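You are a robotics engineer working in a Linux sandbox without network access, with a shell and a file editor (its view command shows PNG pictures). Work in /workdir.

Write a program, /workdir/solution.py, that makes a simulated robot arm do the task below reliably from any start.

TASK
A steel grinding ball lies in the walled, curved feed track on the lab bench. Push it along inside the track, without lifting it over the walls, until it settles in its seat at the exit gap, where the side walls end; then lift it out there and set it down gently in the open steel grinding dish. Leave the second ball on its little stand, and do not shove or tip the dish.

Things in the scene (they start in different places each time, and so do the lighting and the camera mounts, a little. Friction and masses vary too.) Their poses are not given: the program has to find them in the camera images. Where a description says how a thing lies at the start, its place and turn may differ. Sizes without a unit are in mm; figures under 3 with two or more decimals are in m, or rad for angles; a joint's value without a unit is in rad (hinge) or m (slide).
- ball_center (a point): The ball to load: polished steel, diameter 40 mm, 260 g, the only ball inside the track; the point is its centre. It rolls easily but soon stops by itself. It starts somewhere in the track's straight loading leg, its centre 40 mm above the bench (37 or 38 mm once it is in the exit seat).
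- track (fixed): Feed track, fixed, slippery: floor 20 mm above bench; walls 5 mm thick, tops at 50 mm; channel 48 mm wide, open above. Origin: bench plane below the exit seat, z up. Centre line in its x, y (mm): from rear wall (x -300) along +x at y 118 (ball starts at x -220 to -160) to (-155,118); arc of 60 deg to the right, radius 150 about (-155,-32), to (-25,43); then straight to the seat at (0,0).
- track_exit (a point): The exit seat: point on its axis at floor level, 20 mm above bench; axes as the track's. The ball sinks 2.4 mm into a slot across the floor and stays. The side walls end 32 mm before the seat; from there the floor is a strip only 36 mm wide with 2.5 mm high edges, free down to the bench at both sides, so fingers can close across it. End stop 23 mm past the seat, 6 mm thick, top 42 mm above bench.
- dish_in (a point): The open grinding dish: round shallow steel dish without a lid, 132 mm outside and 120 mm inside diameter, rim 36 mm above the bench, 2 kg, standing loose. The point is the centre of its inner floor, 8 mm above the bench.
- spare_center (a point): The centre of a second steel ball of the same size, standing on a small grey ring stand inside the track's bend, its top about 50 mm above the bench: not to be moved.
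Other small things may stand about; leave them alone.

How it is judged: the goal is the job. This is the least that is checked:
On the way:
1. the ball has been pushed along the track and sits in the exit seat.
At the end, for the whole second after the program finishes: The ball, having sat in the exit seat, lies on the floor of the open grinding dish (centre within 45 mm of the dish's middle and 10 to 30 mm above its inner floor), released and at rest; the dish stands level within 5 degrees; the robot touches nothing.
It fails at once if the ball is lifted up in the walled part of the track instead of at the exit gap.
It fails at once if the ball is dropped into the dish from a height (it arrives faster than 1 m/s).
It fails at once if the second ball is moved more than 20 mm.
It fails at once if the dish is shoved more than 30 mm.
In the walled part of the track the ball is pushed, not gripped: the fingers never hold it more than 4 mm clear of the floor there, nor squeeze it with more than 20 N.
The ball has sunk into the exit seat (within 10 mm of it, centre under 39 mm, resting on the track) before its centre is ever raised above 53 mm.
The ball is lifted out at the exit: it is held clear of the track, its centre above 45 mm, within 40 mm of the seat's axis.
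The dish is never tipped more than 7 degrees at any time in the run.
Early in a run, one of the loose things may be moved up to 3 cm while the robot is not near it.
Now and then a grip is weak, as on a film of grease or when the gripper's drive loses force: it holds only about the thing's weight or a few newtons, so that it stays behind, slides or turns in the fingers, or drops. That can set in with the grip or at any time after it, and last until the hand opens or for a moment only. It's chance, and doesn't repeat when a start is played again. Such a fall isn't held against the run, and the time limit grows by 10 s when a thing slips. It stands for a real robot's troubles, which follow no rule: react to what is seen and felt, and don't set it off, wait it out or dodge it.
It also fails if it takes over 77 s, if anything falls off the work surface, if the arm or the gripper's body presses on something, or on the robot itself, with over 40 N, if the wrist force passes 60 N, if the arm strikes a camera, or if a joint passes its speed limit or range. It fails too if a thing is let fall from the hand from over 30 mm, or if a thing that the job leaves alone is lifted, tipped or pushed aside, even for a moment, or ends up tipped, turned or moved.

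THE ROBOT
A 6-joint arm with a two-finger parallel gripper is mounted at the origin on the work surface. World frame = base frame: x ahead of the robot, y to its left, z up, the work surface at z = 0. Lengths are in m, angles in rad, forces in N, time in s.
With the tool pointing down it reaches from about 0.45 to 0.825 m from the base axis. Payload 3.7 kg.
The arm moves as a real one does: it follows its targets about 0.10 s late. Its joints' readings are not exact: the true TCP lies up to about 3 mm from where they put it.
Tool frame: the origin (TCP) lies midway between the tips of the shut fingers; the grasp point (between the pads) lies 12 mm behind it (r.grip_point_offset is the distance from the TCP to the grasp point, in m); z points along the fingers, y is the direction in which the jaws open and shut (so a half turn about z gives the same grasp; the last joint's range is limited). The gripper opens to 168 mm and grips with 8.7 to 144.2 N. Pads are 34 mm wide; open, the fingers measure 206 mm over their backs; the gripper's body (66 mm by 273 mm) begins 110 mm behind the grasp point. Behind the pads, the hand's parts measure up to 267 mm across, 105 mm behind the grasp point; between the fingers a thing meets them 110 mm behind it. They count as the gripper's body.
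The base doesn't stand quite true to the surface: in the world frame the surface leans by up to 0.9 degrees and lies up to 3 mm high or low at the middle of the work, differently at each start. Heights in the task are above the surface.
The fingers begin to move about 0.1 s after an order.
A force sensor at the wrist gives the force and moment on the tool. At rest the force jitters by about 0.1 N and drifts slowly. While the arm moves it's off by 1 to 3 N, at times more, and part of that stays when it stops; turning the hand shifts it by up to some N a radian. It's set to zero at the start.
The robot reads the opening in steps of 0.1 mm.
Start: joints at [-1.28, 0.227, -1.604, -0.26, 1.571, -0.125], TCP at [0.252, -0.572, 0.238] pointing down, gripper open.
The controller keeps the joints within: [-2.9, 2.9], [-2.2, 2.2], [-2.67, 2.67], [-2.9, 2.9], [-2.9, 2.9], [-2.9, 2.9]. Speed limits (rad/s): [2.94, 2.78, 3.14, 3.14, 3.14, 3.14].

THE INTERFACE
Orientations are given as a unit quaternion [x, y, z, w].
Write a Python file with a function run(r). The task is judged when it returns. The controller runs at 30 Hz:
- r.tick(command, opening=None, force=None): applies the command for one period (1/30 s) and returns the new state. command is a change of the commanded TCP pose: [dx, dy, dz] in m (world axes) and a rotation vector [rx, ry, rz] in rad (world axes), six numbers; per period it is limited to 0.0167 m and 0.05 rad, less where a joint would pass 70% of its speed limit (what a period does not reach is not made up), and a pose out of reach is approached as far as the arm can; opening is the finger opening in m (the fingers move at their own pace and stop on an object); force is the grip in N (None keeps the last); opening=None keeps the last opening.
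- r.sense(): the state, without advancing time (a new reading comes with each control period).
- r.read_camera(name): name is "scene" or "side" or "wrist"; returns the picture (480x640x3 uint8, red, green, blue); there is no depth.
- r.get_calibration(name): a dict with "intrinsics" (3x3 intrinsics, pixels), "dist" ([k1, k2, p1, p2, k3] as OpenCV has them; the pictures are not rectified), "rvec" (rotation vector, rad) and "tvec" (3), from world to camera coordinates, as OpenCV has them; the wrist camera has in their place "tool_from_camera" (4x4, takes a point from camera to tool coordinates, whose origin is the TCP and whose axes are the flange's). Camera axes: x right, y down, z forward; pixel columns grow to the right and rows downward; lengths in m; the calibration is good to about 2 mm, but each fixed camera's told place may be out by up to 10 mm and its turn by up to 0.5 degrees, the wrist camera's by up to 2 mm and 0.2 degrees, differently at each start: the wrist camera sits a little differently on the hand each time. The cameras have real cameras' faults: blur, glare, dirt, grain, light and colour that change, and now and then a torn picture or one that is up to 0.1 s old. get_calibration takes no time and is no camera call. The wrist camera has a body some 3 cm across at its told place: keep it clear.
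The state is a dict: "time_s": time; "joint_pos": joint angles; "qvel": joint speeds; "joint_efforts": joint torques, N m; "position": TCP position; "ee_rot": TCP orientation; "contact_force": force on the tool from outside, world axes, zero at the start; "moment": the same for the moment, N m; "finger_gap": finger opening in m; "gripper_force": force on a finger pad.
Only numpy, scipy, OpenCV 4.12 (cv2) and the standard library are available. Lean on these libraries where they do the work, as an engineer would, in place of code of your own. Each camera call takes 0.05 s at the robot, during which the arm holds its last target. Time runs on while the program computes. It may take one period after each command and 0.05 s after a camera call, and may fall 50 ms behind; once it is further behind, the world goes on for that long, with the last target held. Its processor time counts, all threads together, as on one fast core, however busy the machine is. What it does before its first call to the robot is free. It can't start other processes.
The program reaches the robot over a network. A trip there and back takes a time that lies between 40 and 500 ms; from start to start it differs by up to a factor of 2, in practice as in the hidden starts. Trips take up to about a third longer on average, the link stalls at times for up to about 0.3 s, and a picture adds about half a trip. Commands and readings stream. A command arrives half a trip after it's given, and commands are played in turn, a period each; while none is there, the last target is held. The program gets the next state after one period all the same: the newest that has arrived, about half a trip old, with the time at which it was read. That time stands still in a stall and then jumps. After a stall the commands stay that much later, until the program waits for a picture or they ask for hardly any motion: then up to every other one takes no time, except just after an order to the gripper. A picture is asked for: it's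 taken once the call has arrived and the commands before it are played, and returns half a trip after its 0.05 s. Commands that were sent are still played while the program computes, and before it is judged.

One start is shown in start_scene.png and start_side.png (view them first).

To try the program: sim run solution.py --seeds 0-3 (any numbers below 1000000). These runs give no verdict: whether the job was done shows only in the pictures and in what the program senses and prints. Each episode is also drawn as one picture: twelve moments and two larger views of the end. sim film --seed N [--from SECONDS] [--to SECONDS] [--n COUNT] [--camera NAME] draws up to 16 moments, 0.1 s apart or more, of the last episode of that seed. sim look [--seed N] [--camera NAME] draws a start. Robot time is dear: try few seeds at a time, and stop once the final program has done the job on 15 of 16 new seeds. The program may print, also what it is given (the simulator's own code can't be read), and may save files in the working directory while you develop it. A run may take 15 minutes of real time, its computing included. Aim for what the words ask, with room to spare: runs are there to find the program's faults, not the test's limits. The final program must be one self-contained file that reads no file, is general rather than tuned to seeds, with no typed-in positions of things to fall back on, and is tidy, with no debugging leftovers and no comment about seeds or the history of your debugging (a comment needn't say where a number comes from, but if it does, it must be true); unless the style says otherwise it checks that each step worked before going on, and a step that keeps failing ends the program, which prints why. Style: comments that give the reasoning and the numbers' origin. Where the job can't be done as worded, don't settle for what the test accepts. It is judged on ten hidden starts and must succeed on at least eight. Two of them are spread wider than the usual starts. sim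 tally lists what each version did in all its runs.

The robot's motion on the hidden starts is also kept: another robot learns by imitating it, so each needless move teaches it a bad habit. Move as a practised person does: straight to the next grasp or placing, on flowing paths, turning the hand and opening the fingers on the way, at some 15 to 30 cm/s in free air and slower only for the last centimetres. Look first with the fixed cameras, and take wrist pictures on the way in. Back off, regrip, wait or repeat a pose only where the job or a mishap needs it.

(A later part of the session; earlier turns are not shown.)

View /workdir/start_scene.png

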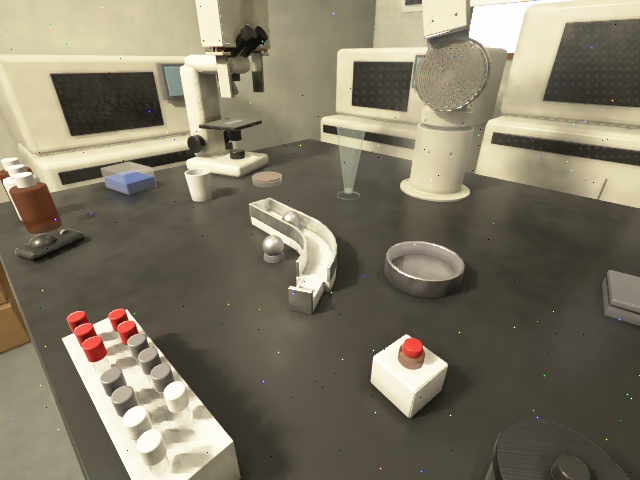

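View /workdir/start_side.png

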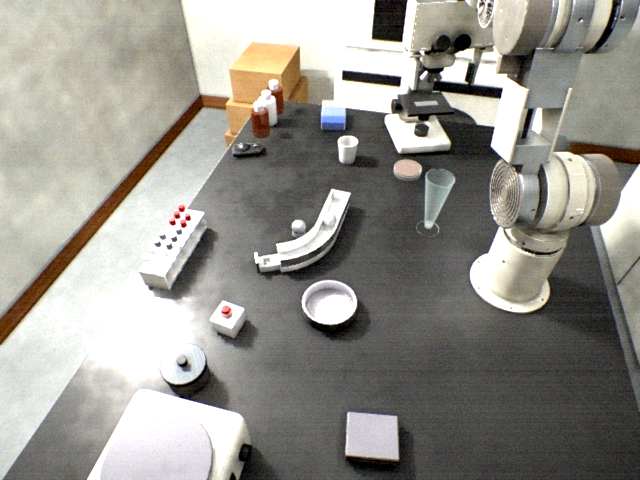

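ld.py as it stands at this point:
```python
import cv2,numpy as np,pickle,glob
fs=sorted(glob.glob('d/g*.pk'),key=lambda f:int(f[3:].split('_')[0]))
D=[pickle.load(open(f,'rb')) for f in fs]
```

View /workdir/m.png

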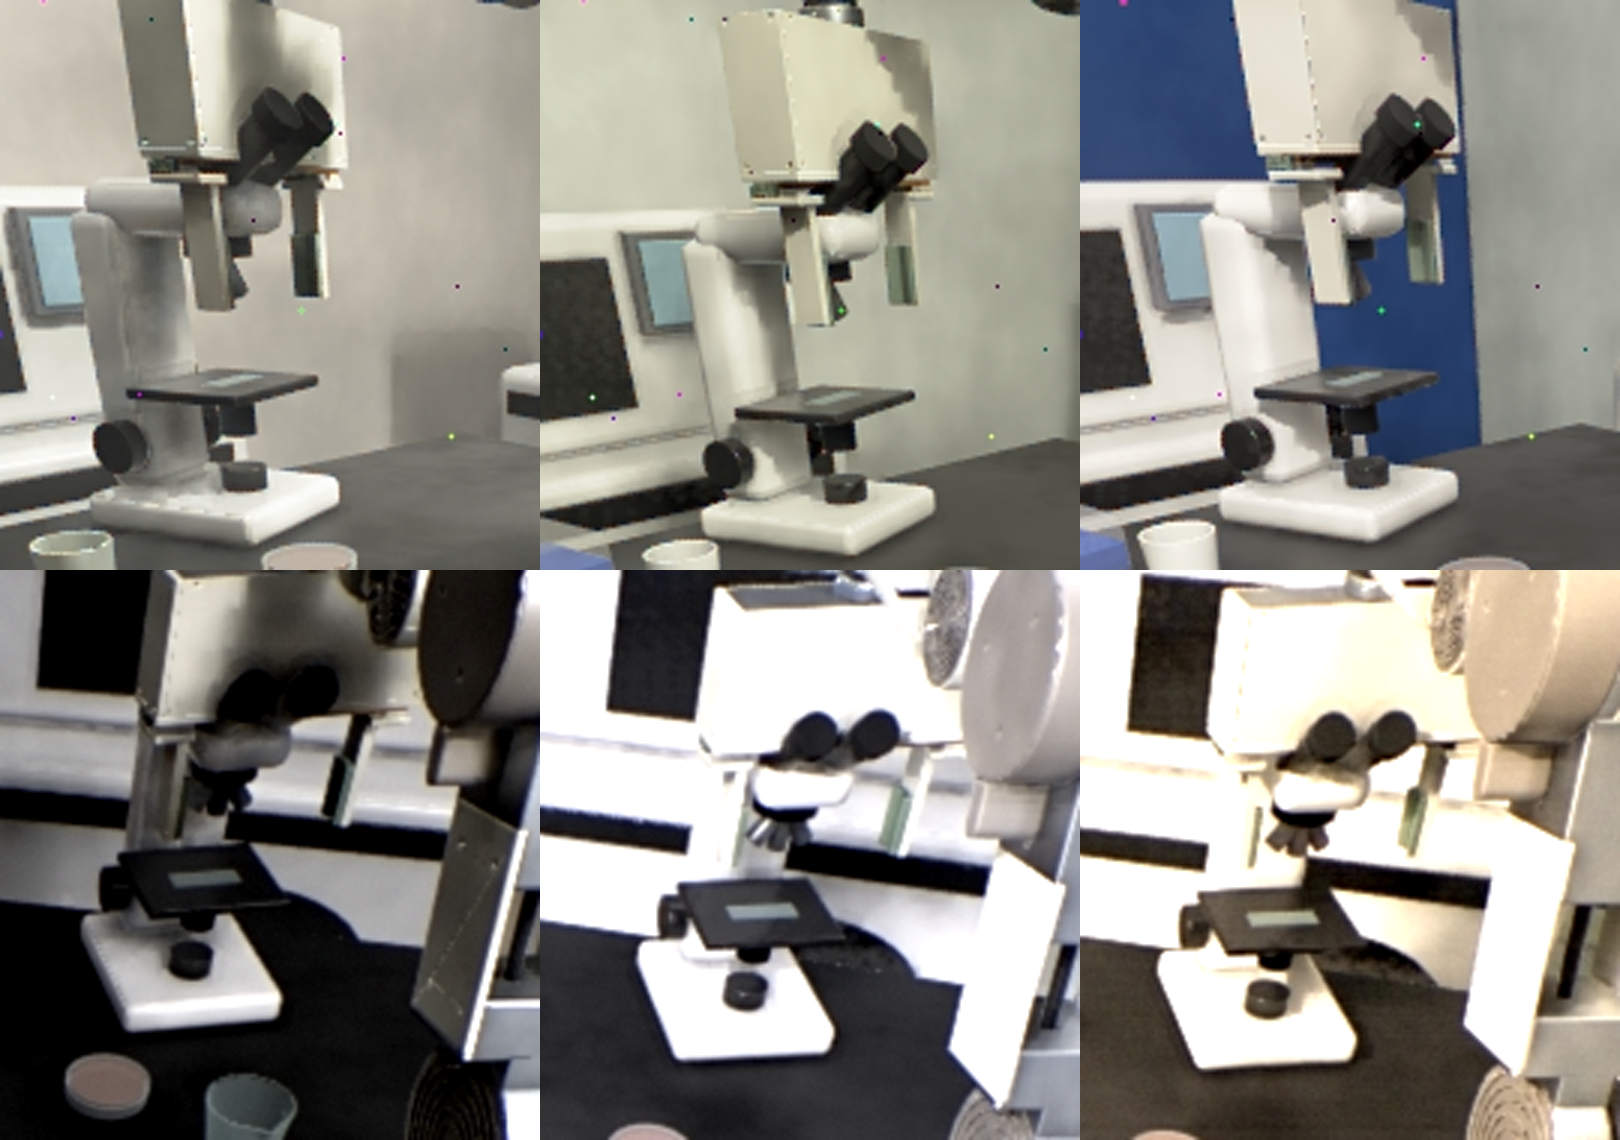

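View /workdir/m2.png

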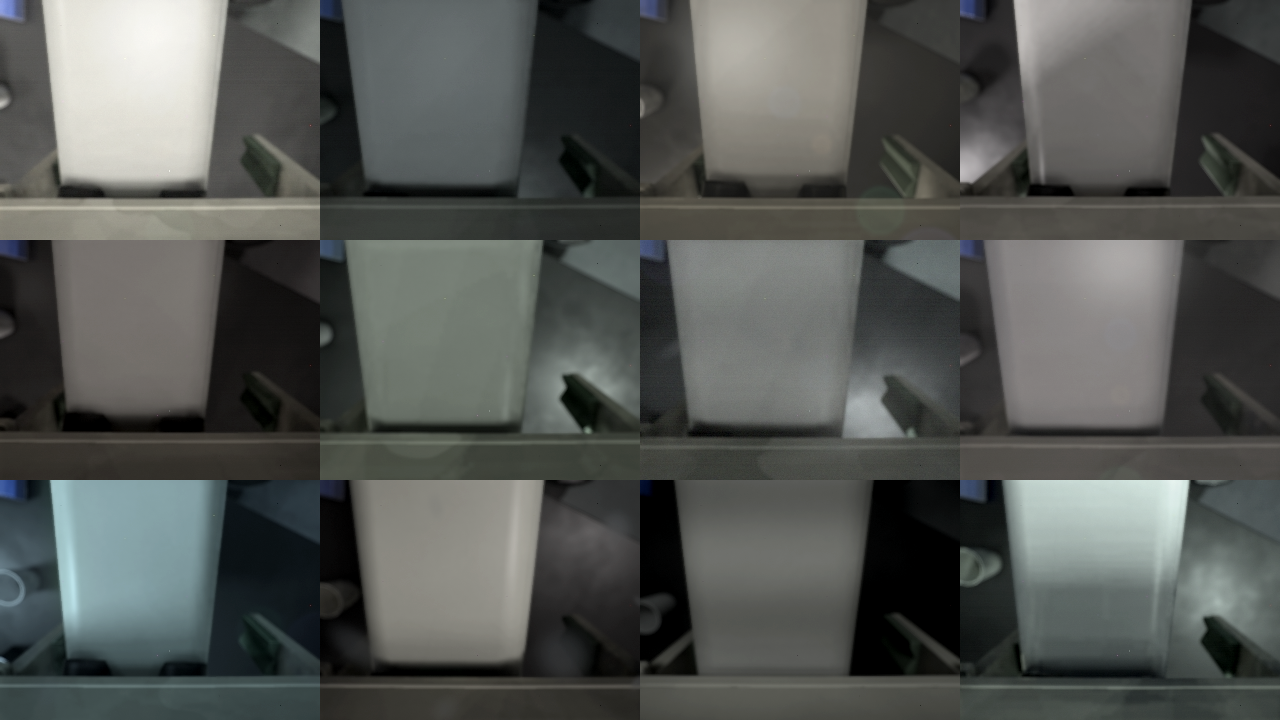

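```bash
cd /workdir; python3 -c "
from ld import *
def ortho(d,n,z=0.05):
    c=d['c_'+n]
    X,Y=np.meshgrid(np.arange(0.3,0.85,0.0015),np.arange(0.52,-0.4,-0.0015))
    P=np.stack([X,Y,X*0+z],-1).reshape(-1,3)
    uv=cv2.projectPoints(P,c['rvec'],c['tvec'],c['intrinsics'],c['dist'])[0].reshape(*X.shape,2).astype('f')
    return cv2.remap(d[n][0],uv[...,0],uv[...,1],2)[...,::-1]
cv2.imwrite('m.png',np.vstack([np.hstack([ortho(D[k],n) for k in (1,2,9,10,14)]) for n in ('side','scene')]))
z=lambda i:cv2.resize(np.ascontiguousarray(i[...,::-1]),None,fx=4,fy=4,interpolation=cv2.INTER_CUBIC)
cv2.imwrite('m2.png',np.hstack([z(D[k]['scene'][0][180:340,180:400]) for k in (2,4)]))
"
```

View /workdir/m.png

View /workdir/m2.png

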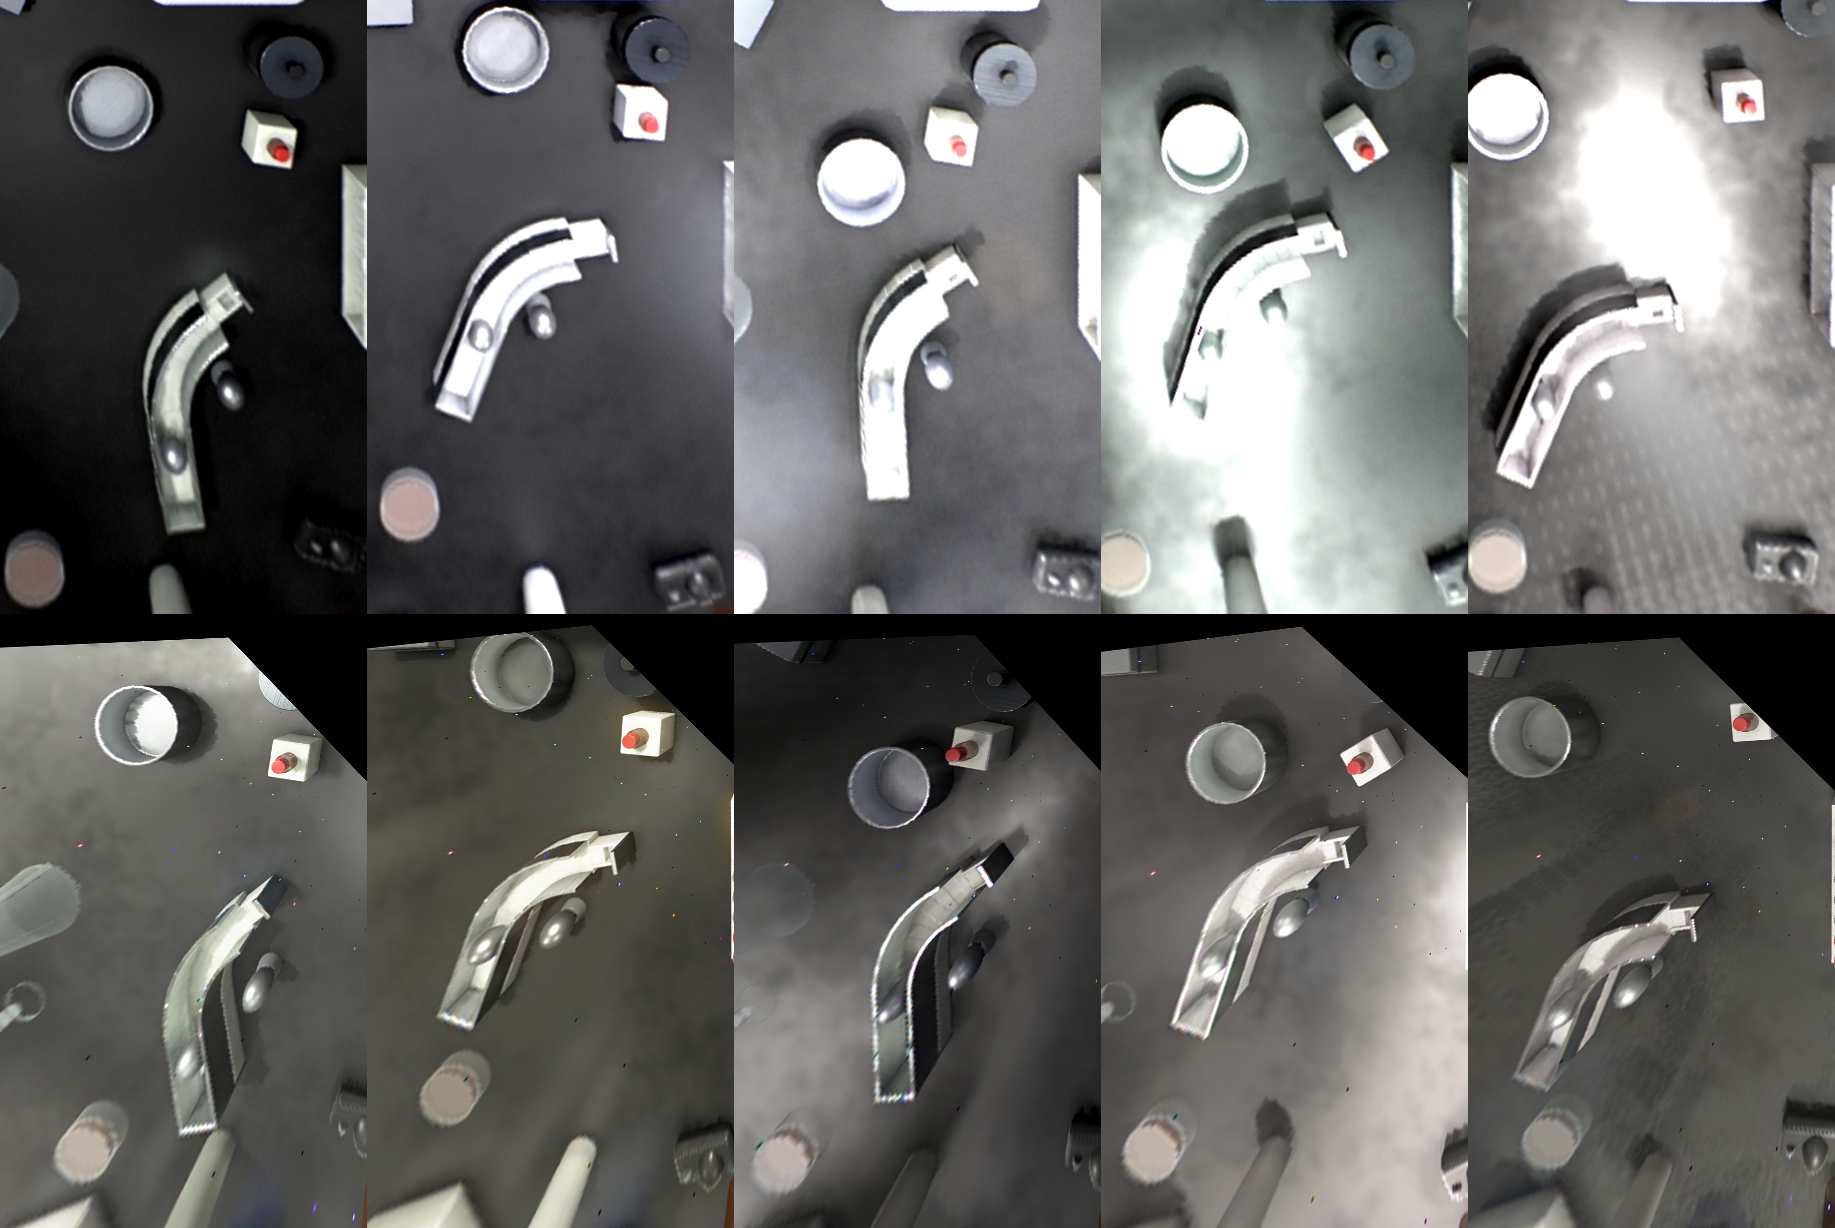

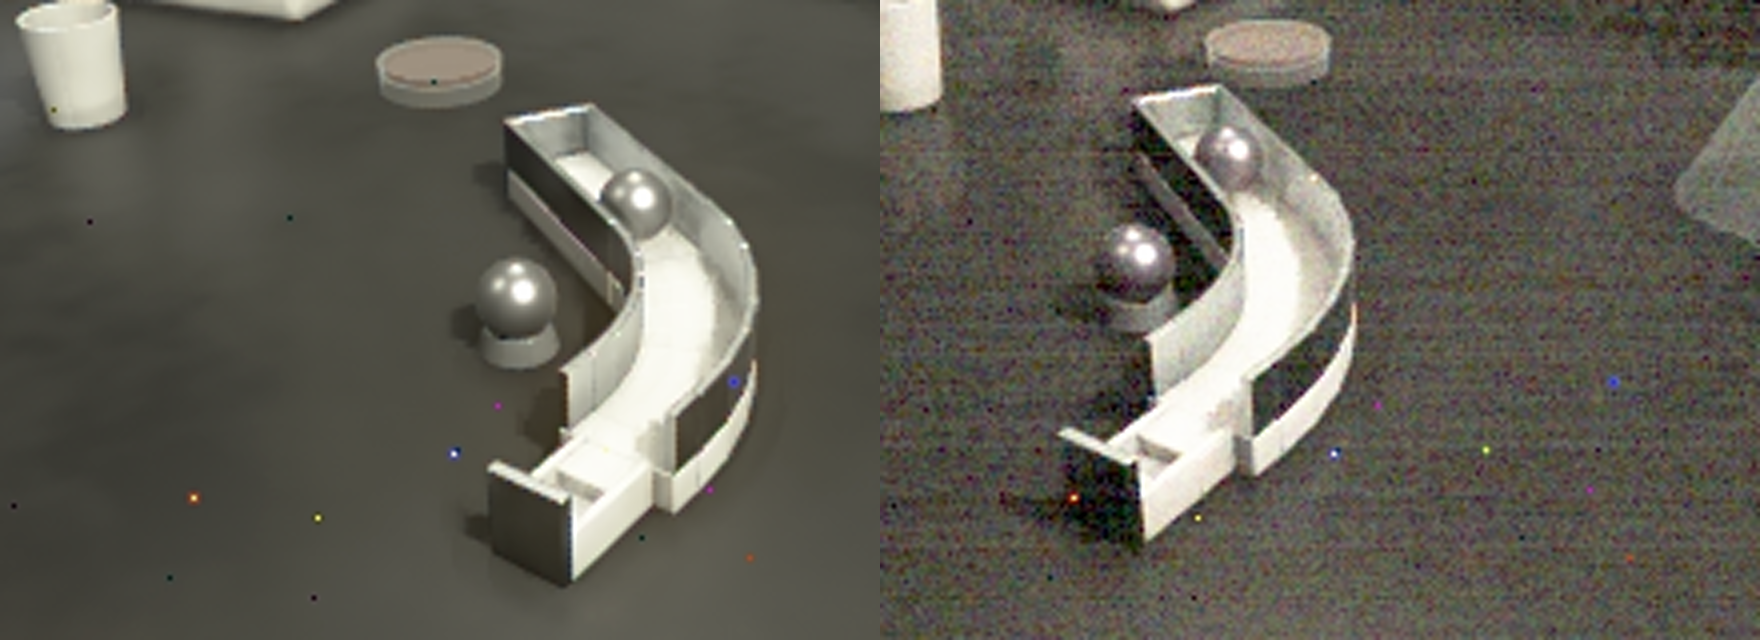

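```bash
cd /workdir; cat > vis.py <<'E'
import cv2, numpy as np
from scipy.spatial.transform import Rotation as Rot
from scipy.optimize import least_squares
cv2.setNumThreads(1)
BALL_R=0.020
WALL_Z=0.050; RIM_Z=0.036
ARC_R=0.150; ARC=np.pi/3
LEG=0.145; EXIT_LEG=0.050
LENGTH=LEG+ARC_R*ARC+EXIT_LEG
WALL_END=LENGTH-0.032

def centre_line(s):
    s=np.asarray(s,float)
    a=np.clip((s-LEG)/ARC_R,0,ARC)
    along=s-LEG-a*ARC_R
    x=-0.155+ARC_R*np.sin(a)+along*np.cos(a)
    y=-0.032+ARC_R*np.cos(a)-along*np.sin(a)
    return x,y,-a

def on_track(s,side,z):
    s,side,z=np.broadcast_arrays(s,side,z)
    x,y,h=centre_line(s)
    return np.stack([x-side*np.sin(h),y+side*np.cos(h),z],-1)

class View:
    def __init__(s,img,cal,R,t):
        s.gray=cv2.medianBlur(cv2.cvtColor(img,cv2.COLOR_RGB2GRAY),3).astype(np.float32)
        s.img=img;s.K=np.array(cal['intrinsics']);s.dist=np.array(cal['dist']);s.R=R;s.t=t
        s.eye=-R.T@t
    def project(s,P):
        c=P@s.R.T+s.t
        z=np.maximum(c[...,2],1e-3)
        x,y=c[...,0]/z,c[...,1]/z
        k1,k2,p1,p2,k3=s.dist
        r2=np.minimum(x*x+y*y,1.5)
        f=1+r2*(k1+r2*(k2+r2*k3))
        u=x*f+2*p1*x*y+p2*(r2+2*x*x); v=y*f+p1*(r2+2*y*y)+2*p2*x*y
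        return np.stack([s.K[0,0]*u+s.K[0,2],s.K[1,1]*v+s.K[1,2]],-1)
    def sample(s,uv,im=None):
        uv=uv.astype(np.float32)
        return cv2.remap(s.gray if im is None else im,uv[...,0],uv[...,1],cv2.INTER_LINEAR,borderMode=cv2.BORDER_REPLICATE)
def fixed(d,n):
    c=d['c_'+n]
    return View(d[n][0],c,cv2.Rodrigues(c['rvec'])[0],c['tvec'])

CELL=0.004
GX,GY=np.meshgrid(np.arange(0.15,0.95,CELL),np.arange(-0.6,0.65,CELL))
def edge_map(v,z):
    uv=v.project(np.stack([GX,GY,np.full_like(GX,z)],-1))
    top=np.log(v.sample(uv,cv2.GaussianBlur(v.gray,(0,0),0.7))+20)
    g=np.dstack([cv2.Sobel(top,cv2.CV_32F,1,0,scale=1/8),cv2.Sobel(top,cv2.CV_32F,0,1,scale=1/8)])
    g/=np.linalg.norm(g,axis=2,keepdims=True)+0.05
    g[(uv<0).any(-1)|(uv>(639,479)).any(-1)]=0
    return g
def outline():
    s=np.arange(0,WALL_END,0.008)
    P=[on_track(s,k*0.029,WALL_Z) for k in(-1,1)];N=[on_track(s,0,WALL_Z)-p for p in P]
    w=np.linspace(-.024,.024,9)
    P.append(on_track(-0.005,w,WALL_Z));N.append(np.tile([1.,0,0],(9,1)))
    P=np.vstack(P);N=np.vstack(N)
    return P[:,:2],(N/np.linalg.norm(N,axis=1,keepdims=True))[:,:2]
def vote(g,P,N,pad=60):
    H,W=GX.shape
    acc=np.zeros((H,W),np.float32)
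    for (i,j),n in zip(np.round(P/CELL).astype(int)+pad,N):
        k=int(round(np.arctan2(n[1],n[0])/(2*np.pi)*16))%16
        acc+=g[k][j:j+H,i:i+W]
    return acc/len(P)
def planes(g,pad=60):
    out=[]
    m=np.linalg.norm(g,axis=2)+1e-6
    for a in np.arange(16)*np.pi/8:
        c=g@np.float32([np.cos(a),np.sin(a)])
        out.append(np.pad(c*(c/m)**2,pad))
    return out
def agree(maps):
    k=cv2.getStructuringElement(cv2.MORPH_ELLIPSE,(7,7))
    return sum(cv2.dilate(m,k) for m in maps)/len(maps)
def peak(m,at=None,rad=3):
    if at is None: return np.unravel_index(np.argmax(m),m.shape)
    j0,i0=max(at[0]-rad,0),max(at[1]-rad,0)
    j,i=peak(m[j0:at[0]+rad+1,i0:at[1]+rad+1])
    return j+j0,i+i0
def find_track(views):
    G=[planes(edge_map(v,WALL_Z)) for v in views]
    P,N=outline();mid=P.mean(0);best=(-9,)
    for yaw in np.radians(np.arange(0,360,4)):
        R=Rot.from_euler('z',yaw).as_matrix()[:2,:2]
        maps=[vote(g,(P-mid)@R.T,N@R.T) for g in G]
        m=agree(maps);at=peak(m)
        if m[at]>best[0]:
            pk=[peak(q,at) for q in maps]
            best=(m[at],np.mean([[GX[p],GY[p]] for p in pk],0)-R@mid,yaw,[q[p] for q,p in zip(maps,pk)])
    return best
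def find_dish(views):
    a=np.arange(48)*np.pi/24;U=np.c_[np.cos(a),np.sin(a)]
    maps=[vote(planes(edge_map(v,RIM_Z)),0.067*U,-U) for v in views]
    m=agree(maps);at=peak(m);pk=[peak(q,at) for q in maps]
    m2=m.copy();cv2.circle(m2,(int(at[1]),int(at[0])),12,0,-1)
    return m[at],np.mean([[GX[p],GY[p]] for p in pk],0),[q[p] for q,p in zip(maps,pk)],m2.max()
E
cat > t1.py <<'E'
from ld import *
from vis import *
import time
out=[]
for k,d in enumerate(D):
    t=time.time();V=[fixed(d,n) for n in('side','scene')]
    b=find_track(V);t1=time.time();q=find_dish(V)
    print(k,'%.2f'%b[0],b[1].round(3),round(np.degrees(b[2])),np.round(b[3],2),'| %.2f'%q[0],q[1].round(3),np.round(q[2],2),'%.2f'%q[3],'t %.2f %.2f'%(t1-t,time.time()-t1))
    im=d['side'][0].copy();P,N=outline();R=Rot.from_euler('z',b[2]).as_matrix()
    W=np.c_[P,np.full(len(P),.05)]@R.T+[*b[1],0]
    a=np.arange(24)*np.pi/12
    for u in V[0].project(np.vstack([W,np.c_[q[1][0]+.066*np.cos(a),q[1][1]+.066*np.sin(a),a*0+.036]])): cv2.circle(im,tuple(u.round().astype(int)),1,(255,0,0),-1)
    out.append(im[130:430,200:480,::-1])
cv2.imwrite('m.png',np.vstack([np.hstack(out[k:k+5]) for k in range(0,20,5)]))
E
python3 t1.py
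```

View /workdir/m.png

```text
0 0.77 [ 0.589 -0.083] 68 [0.81 0.74] | 0.83 [0.432 0.208] [0.88 0.79] 0.48 t 0.34 0.03
1 0.76 [0.654 0.048] 100 [0.82 0.7 ] | 0.79 [0.474 0.352] [0.88 0.7 ] 0.36 t 0.32 0.03
2 0.81 [0.649 0.137] 68 [0.84 0.78] | 0.81 [0.504 0.438] [0.89 0.72] 0.31 t 0.30 0.02
3 0.72 [0.547 0.076] 88 [0.8  0.65] | 0.80 [0.544 0.264] [0.87 0.73] 0.30 t 0.31 0.02
4 0.79 [0.694 0.02 ] 76 [0.76 0.82] | 0.83 [0.504 0.346] [0.86 0.79] 0.35 t 0.29 0.02
5 0.77 [0.691 0.125] 68 [0.84 0.7 ] | 0.72 [0.488 0.298] [0.88 0.56] 0.43 t 0.32 0.03
6 0.76 [0.648 0.013] 80 [0.84 0.67] | 0.81 [0.514 0.318] [0.89 0.72] 0.39 t 0.37 0.03
7 0.81 [0.606 0.109] 92 [0.83 0.79] | 0.82 [0.526 0.264] [0.84 0.8 ] 0.32 t 0.29 0.03
8 0.75 [ 0.697 -0.014] 72 [0.78 0.73] | 0.83 [0.484 0.244] [0.86 0.8 ] 0.39 t 0.33 0.02
9 0.70 [0.64  0.093] 92 [0.75 0.64] | 0.85 [0.502 0.246] [0.86 0.83] 0.24 t 0.36 0.03
10 0.59 [0.637 0.144] 72 [0.41 0.77] | 0.77 [0.462 0.29 ] [0.81 0.73] 0.28 t 0.34 0.03
11 0.73 [0.629 0.095] 68 [0.77 0.69] | 0.82 [0.39  0.386] [0.83 0.8 ] 0.27 t 0.35 0.03
12 0.82 [0.619 0.096] 72 [0.83 0.8 ] | 0.77 [0.508 0.414] [0.78 0.75] 0.30 t 0.36 0.03
13 0.82 [0.616 0.094] 76 [0.83 0.81] | 0.86 [0.39  0.294] [0.88 0.84] 0.35 t 0.33 0.03
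14 0.69 [0.603 0.039] 68 [0.77 0.61] | 0.80 [0.36  0.334] [0.85 0.76] 0.26 t 0.35 0.03
15 0.73 [ 0.62  -0.057] 96 [0.8  0.67] | 0.75 [0.52 0.25] [0.68 0.81] 0.33 t 0.35 0.03
16 0.66 [0.64  0.088] 76 [0.58 0.74] | 0.60 [0.434 0.208] [0.6  0.64] 0.23 t 0.35 0.02
17 0.79 [0.642 0.025] 80 [0.81 0.77] | 0.81 [0.368 0.244] [0.87 0.74] 0.28 t 0.34 0.03
18 0.72 [0.623 0.047] 68 [0.79 0.65] | 0.75 [0.556 0.36 ] [0.84 0.65] 0.30 t 0.35 0.03
19 0.77 [0.711 0.077] 68 [0.72 0.82] | 0.68 [0.472 0.222] [0.55 0.81] 0.26 t 0.33 0.03
```

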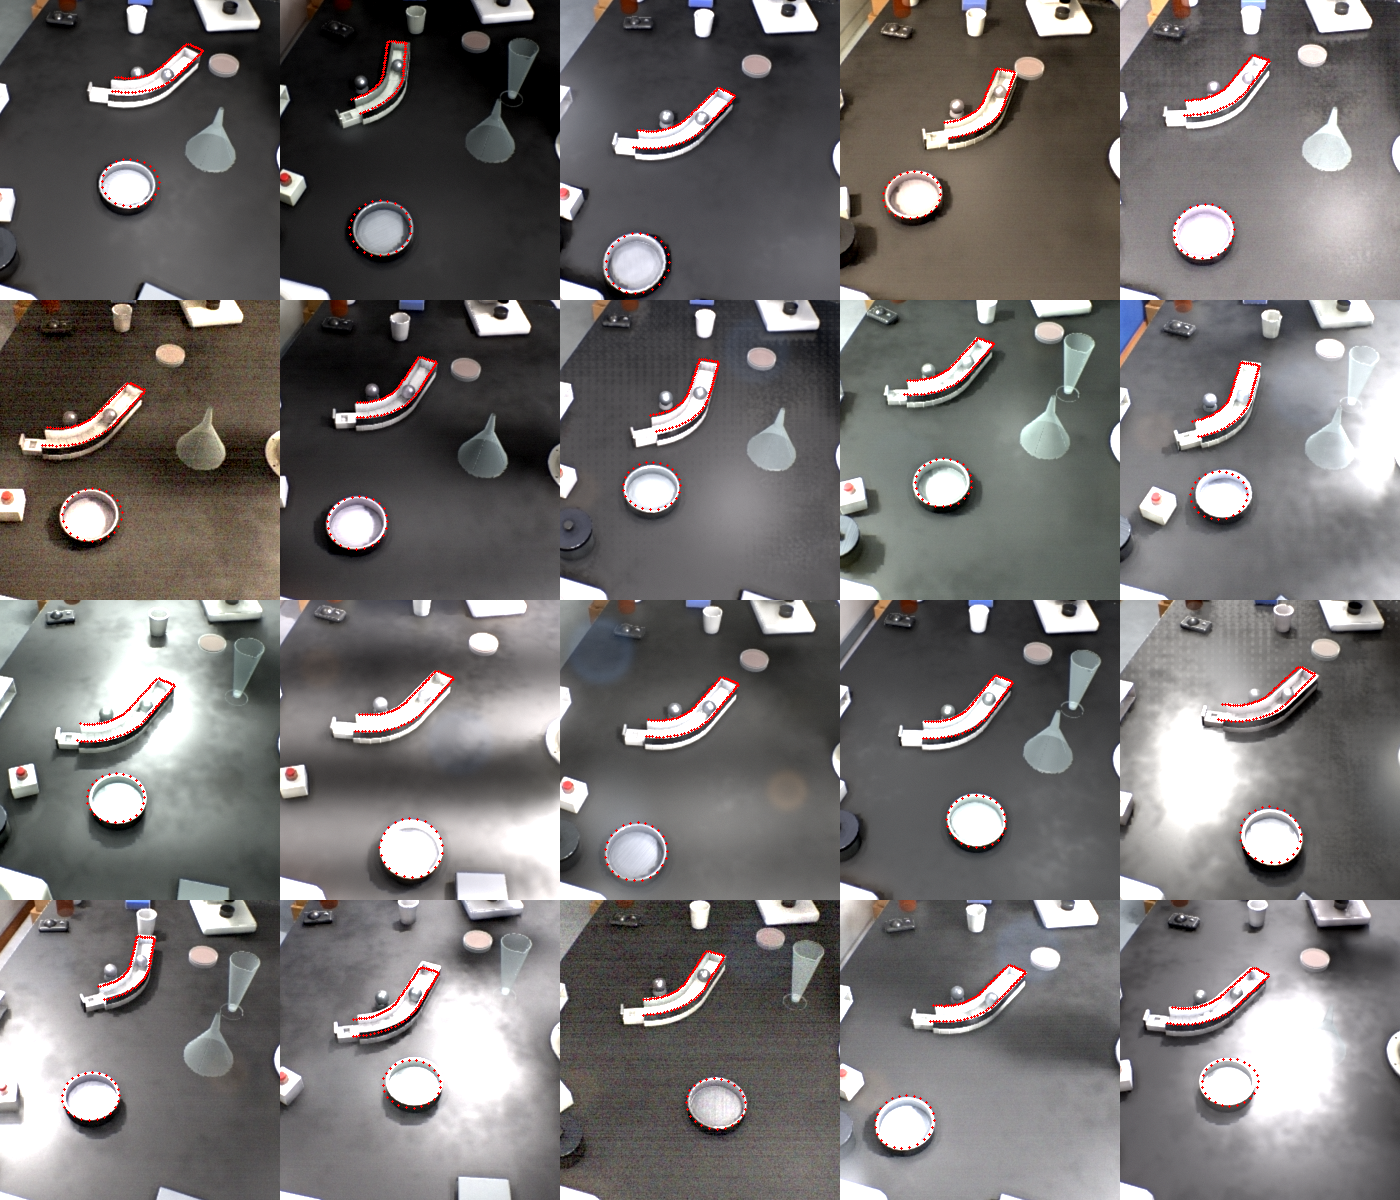

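```bash
cd /workdir; cat vis.py > g2.py; cat >> g2.py <<'E'
import pickle,os
def down(yaw): return Rot.from_euler('z',yaw)*Rot.from_euler('x',np.pi)
def run(r):
    s=r.sense();d={}
    for n in ('scene','side','wrist'): d['c_'+n]=r.get_calibration(n)
    for n in ('scene','side'): d[n]=[r.read_camera(n)]
    V=[fixed(d,n) for n in('side','scene')]
    _,o,yaw,_=find_track(V);dish=find_dish(V)[1]
    R=Rot.from_euler('z',yaw)
    x=Rot.from_quat(s['ee_rot']).apply([1,0,0])
    cur=[np.r_[s['position'],np.arctan2(x[1],x[0])]]
    log=[];shots=[]
    def go(pts,op):
        P=np.vstack([cur[0]]+pts);dt=np.maximum(np.linalg.norm(np.diff(P[:,:3],axis=0),axis=1)/0.25,abs(np.diff(P[:,3]))/1.3)
        T=np.r_[0,np.cumsum(dt)];t=np.arange(-.4,T[-1]+.4,1/30)
        Q=np.stack([np.interp(t,T,p) for p in P.T],1);w=np.hanning(13);w/=w.sum()
        Q=np.stack([np.convolve(q,w,'valid') for q in Q.T],1)
        for i,q in enumerate(Q):
            e=q-cur[0];s=r.tick([*e[:3],0,0,e[3]],opening=op if i>20 or i==len(Q)-1 else None);cur[0]=q;log.append((q,s))
        for i in range(9):s=r.tick([0]*6);log.append((q,s))
        im=r.read_camera('wrist');s=r.sense();shots.append((im,s))
        print(round(s['time_s'],2),q.round(3),((s['position']-q[:3])*1e3).round(1),(Rot.from_quat(s['ee_rot'])*down(q[3]).inv()).as_rotvec(degrees=True).round(2),s['joint_pos'].round(2),s['contact_force'].round(1),s['finger_gap'])
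    def T(s,z): return np.r_[R.apply(on_track(s,0,z))+[*o,0],yaw+centre_line(s)[2]]
    go([T(0.05,0.20)],0.0)
    go([T(0.04,0.13)],0.0)
    go([T(0.04,0.08)],0.0)
    go([T(s,0.08) for s in np.linspace(.04,LENGTH-.04,12)],0.0)
    go([T(LENGTH,0.09)],0.07)
    go([np.r_[dish,0.08,cur[0][3]]],0.04)
    d.update(shots=shots,log=log,o=o,yaw=yaw,dish=dish)
    k=len([f for f in os.listdir('/workdir/d') if f.startswith('w')])
    pickle.dump(d,open('/workdir/d/w%d.pk'%k,'wb'))
E
for s in 0 10 17 1; do sim run g2.py --seeds $s; done
python3 -c "
import pickle,cv2,numpy as np
D=[pickle.load(open(f'd/w{k}.pk','rb')) for k in range(4)]
cv2.imwrite('m.png',np.vstack([np.hstack([D[k]['shots'][j][0][...,::-1] for j in (0,1,3)]) for k in range(4)]))
cv2.imwrite('m2.png',np.vstack([np.hstack([D[k]['shots'][j][0][...,::-1] for j in (2,4,5)]) for k in range(4)]))"
```

View /workdir/m.png

View /workdir/m2.png

```text
seed 0: stopped at 1.42 s: the force at the wrist passed 60 N (1.42 s, 0.36 s of it while the program computed)
  peaks (forces smoothed over 0.04 s; joint_speed as a share of its limit): {'wrist_N': 68.82, 'joint_speed': 0.34}
seed 0 drawn, picture: /workdir/pics/film_21_0.png
1 run
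seed 10: stopped at 1.28 s: the force at the wrist passed 60 N (1.28 s, 0.32 s of it while the program computed)
  peaks (forces smoothed over 0.04 s; joint_speed as a share of its limit): {'wrist_N': 66.71, 'joint_speed': 0.29}
seed 10 drawn, picture: /workdir/pics/film_22_10.png
1 run
seed 17: stopped at 1.27 s: the force at the wrist passed 60 N (1.27 s, 0.3 s of it while the program computed)
  peaks (forces smoothed over 0.04 s; joint_speed as a share of its limit): {'wrist_N': 71.47, 'joint_speed': 0.33}
seed 17 drawn, picture: /workdir/pics/film_23_17.png
1 run
seed 1: stopped at 1.27 s: the force at the wrist passed 60 N (1.27 s, 0.32 s of it while the program computed)
  peaks (forces smoothed over 0.04 s; joint_speed as a share of its limit): {'wrist_N': 69.27, 'joint_speed': 0.34}
seed 1 drawn, picture: /workdir/pics/film_24_1.png
1 run
Traceback (most recent call last):
  File "<string>", line 3, in <module>
    D=[pickle.load(open(f'd/w{k}.pk','rb')) for k in range(4)]
                   ~~~~^^^^^^^^^^^^^^^^^^^
FileNotFoundError: [Errno 2] No such file or directory: 'd/w0.pk'
```

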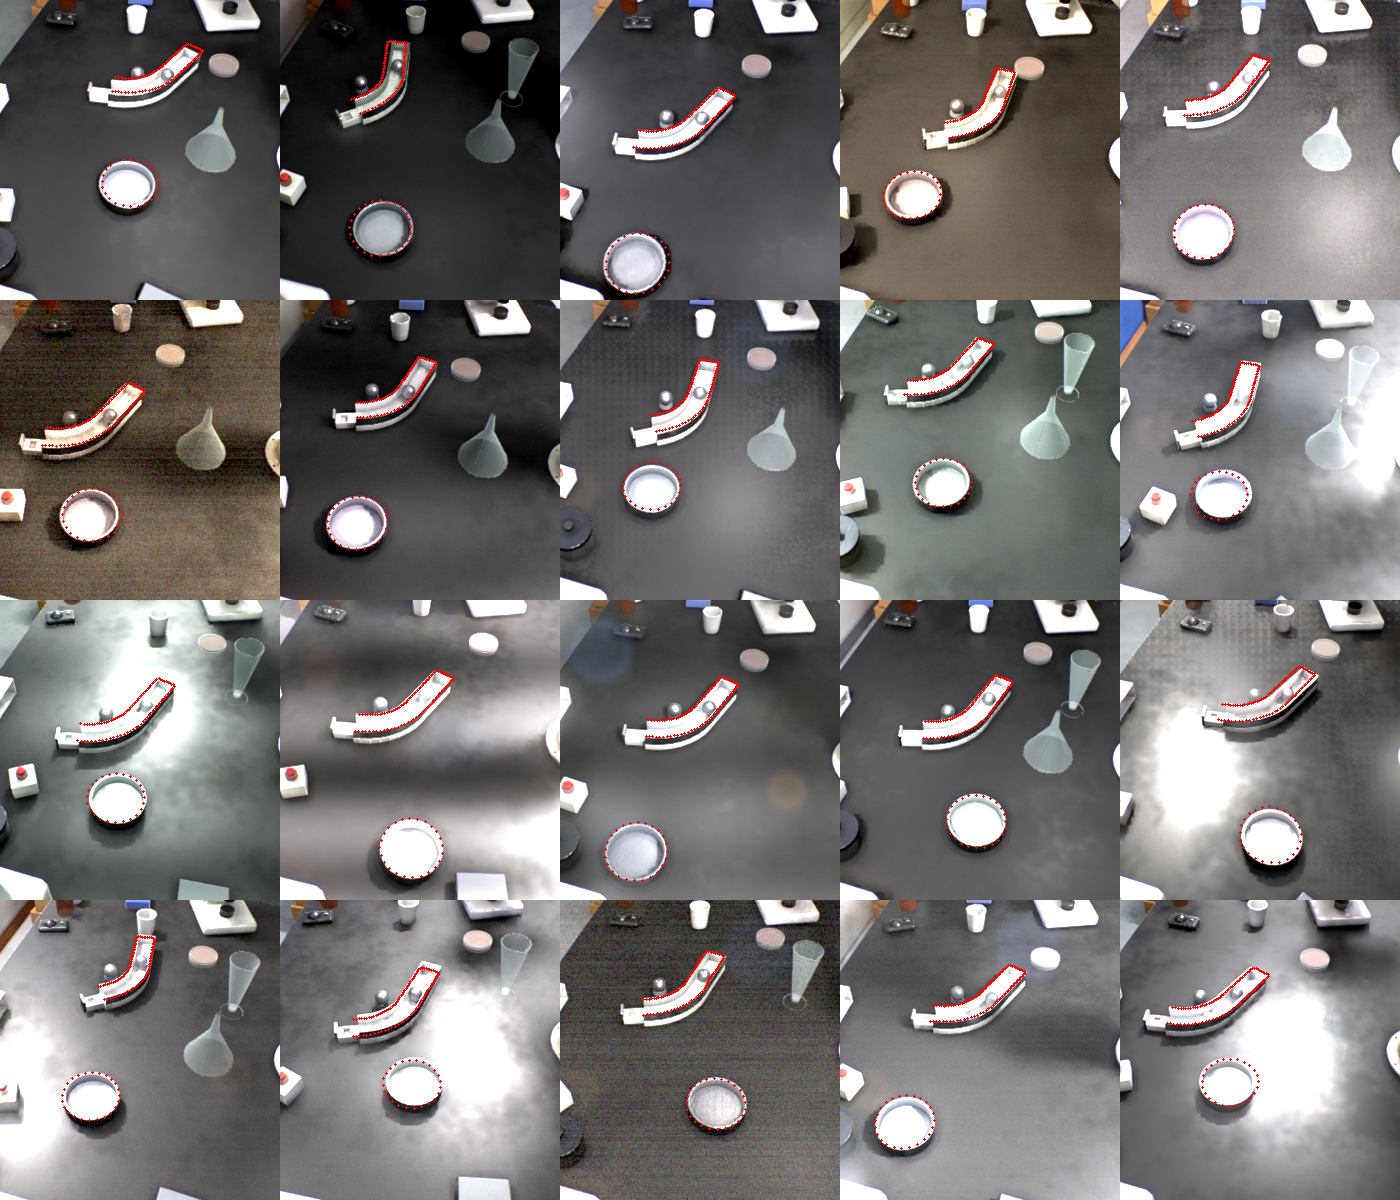

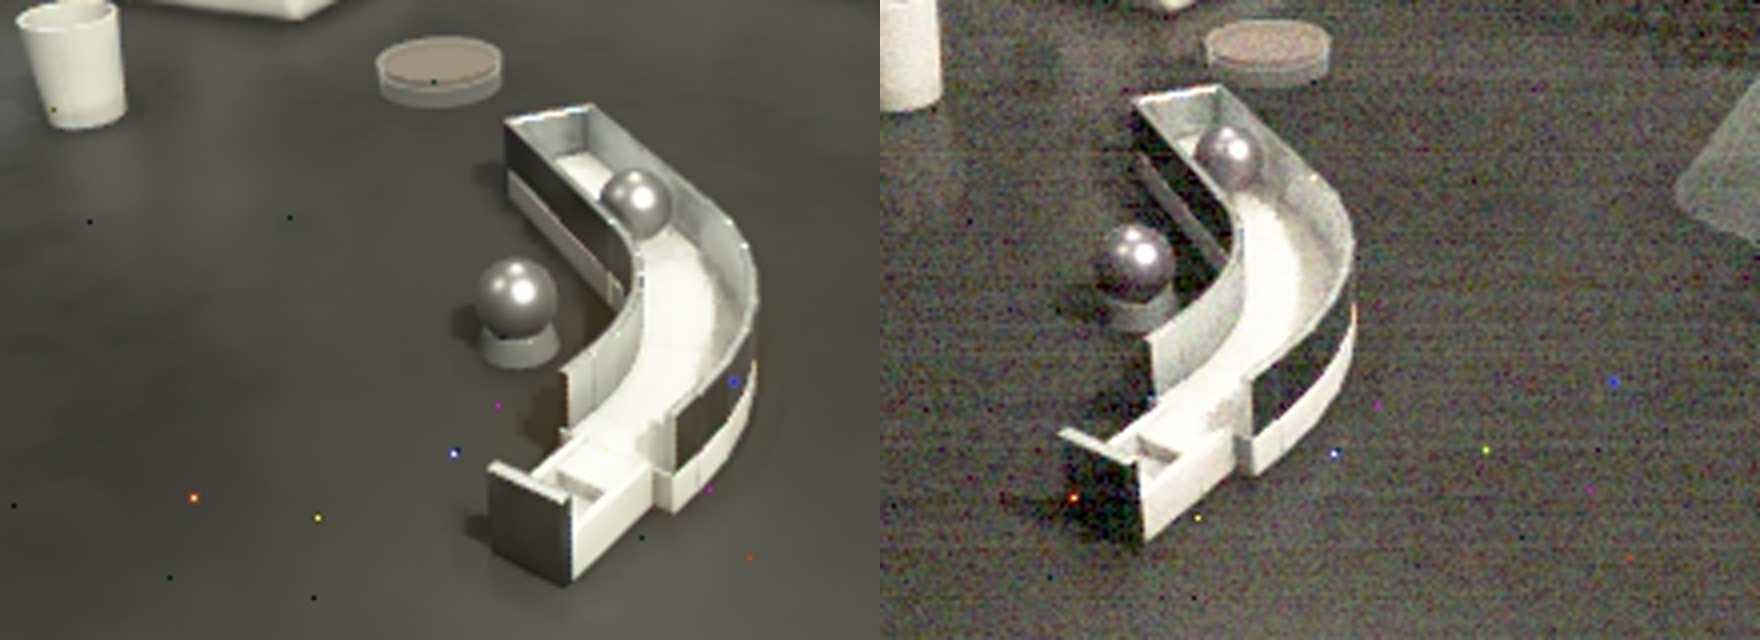

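```bash
cd /workdir; sim film --seed 1 --from 0.7 --to 1.3 --n 6; sim film --seed 1 --from 0.7 --to 1.3 --n 6 --camera side
```

View /workdir/pics/film_24_1.png

```text
picture: /workdir/pics/part_0_1.png
picture: /workdir/pics/part_1_1.png
```

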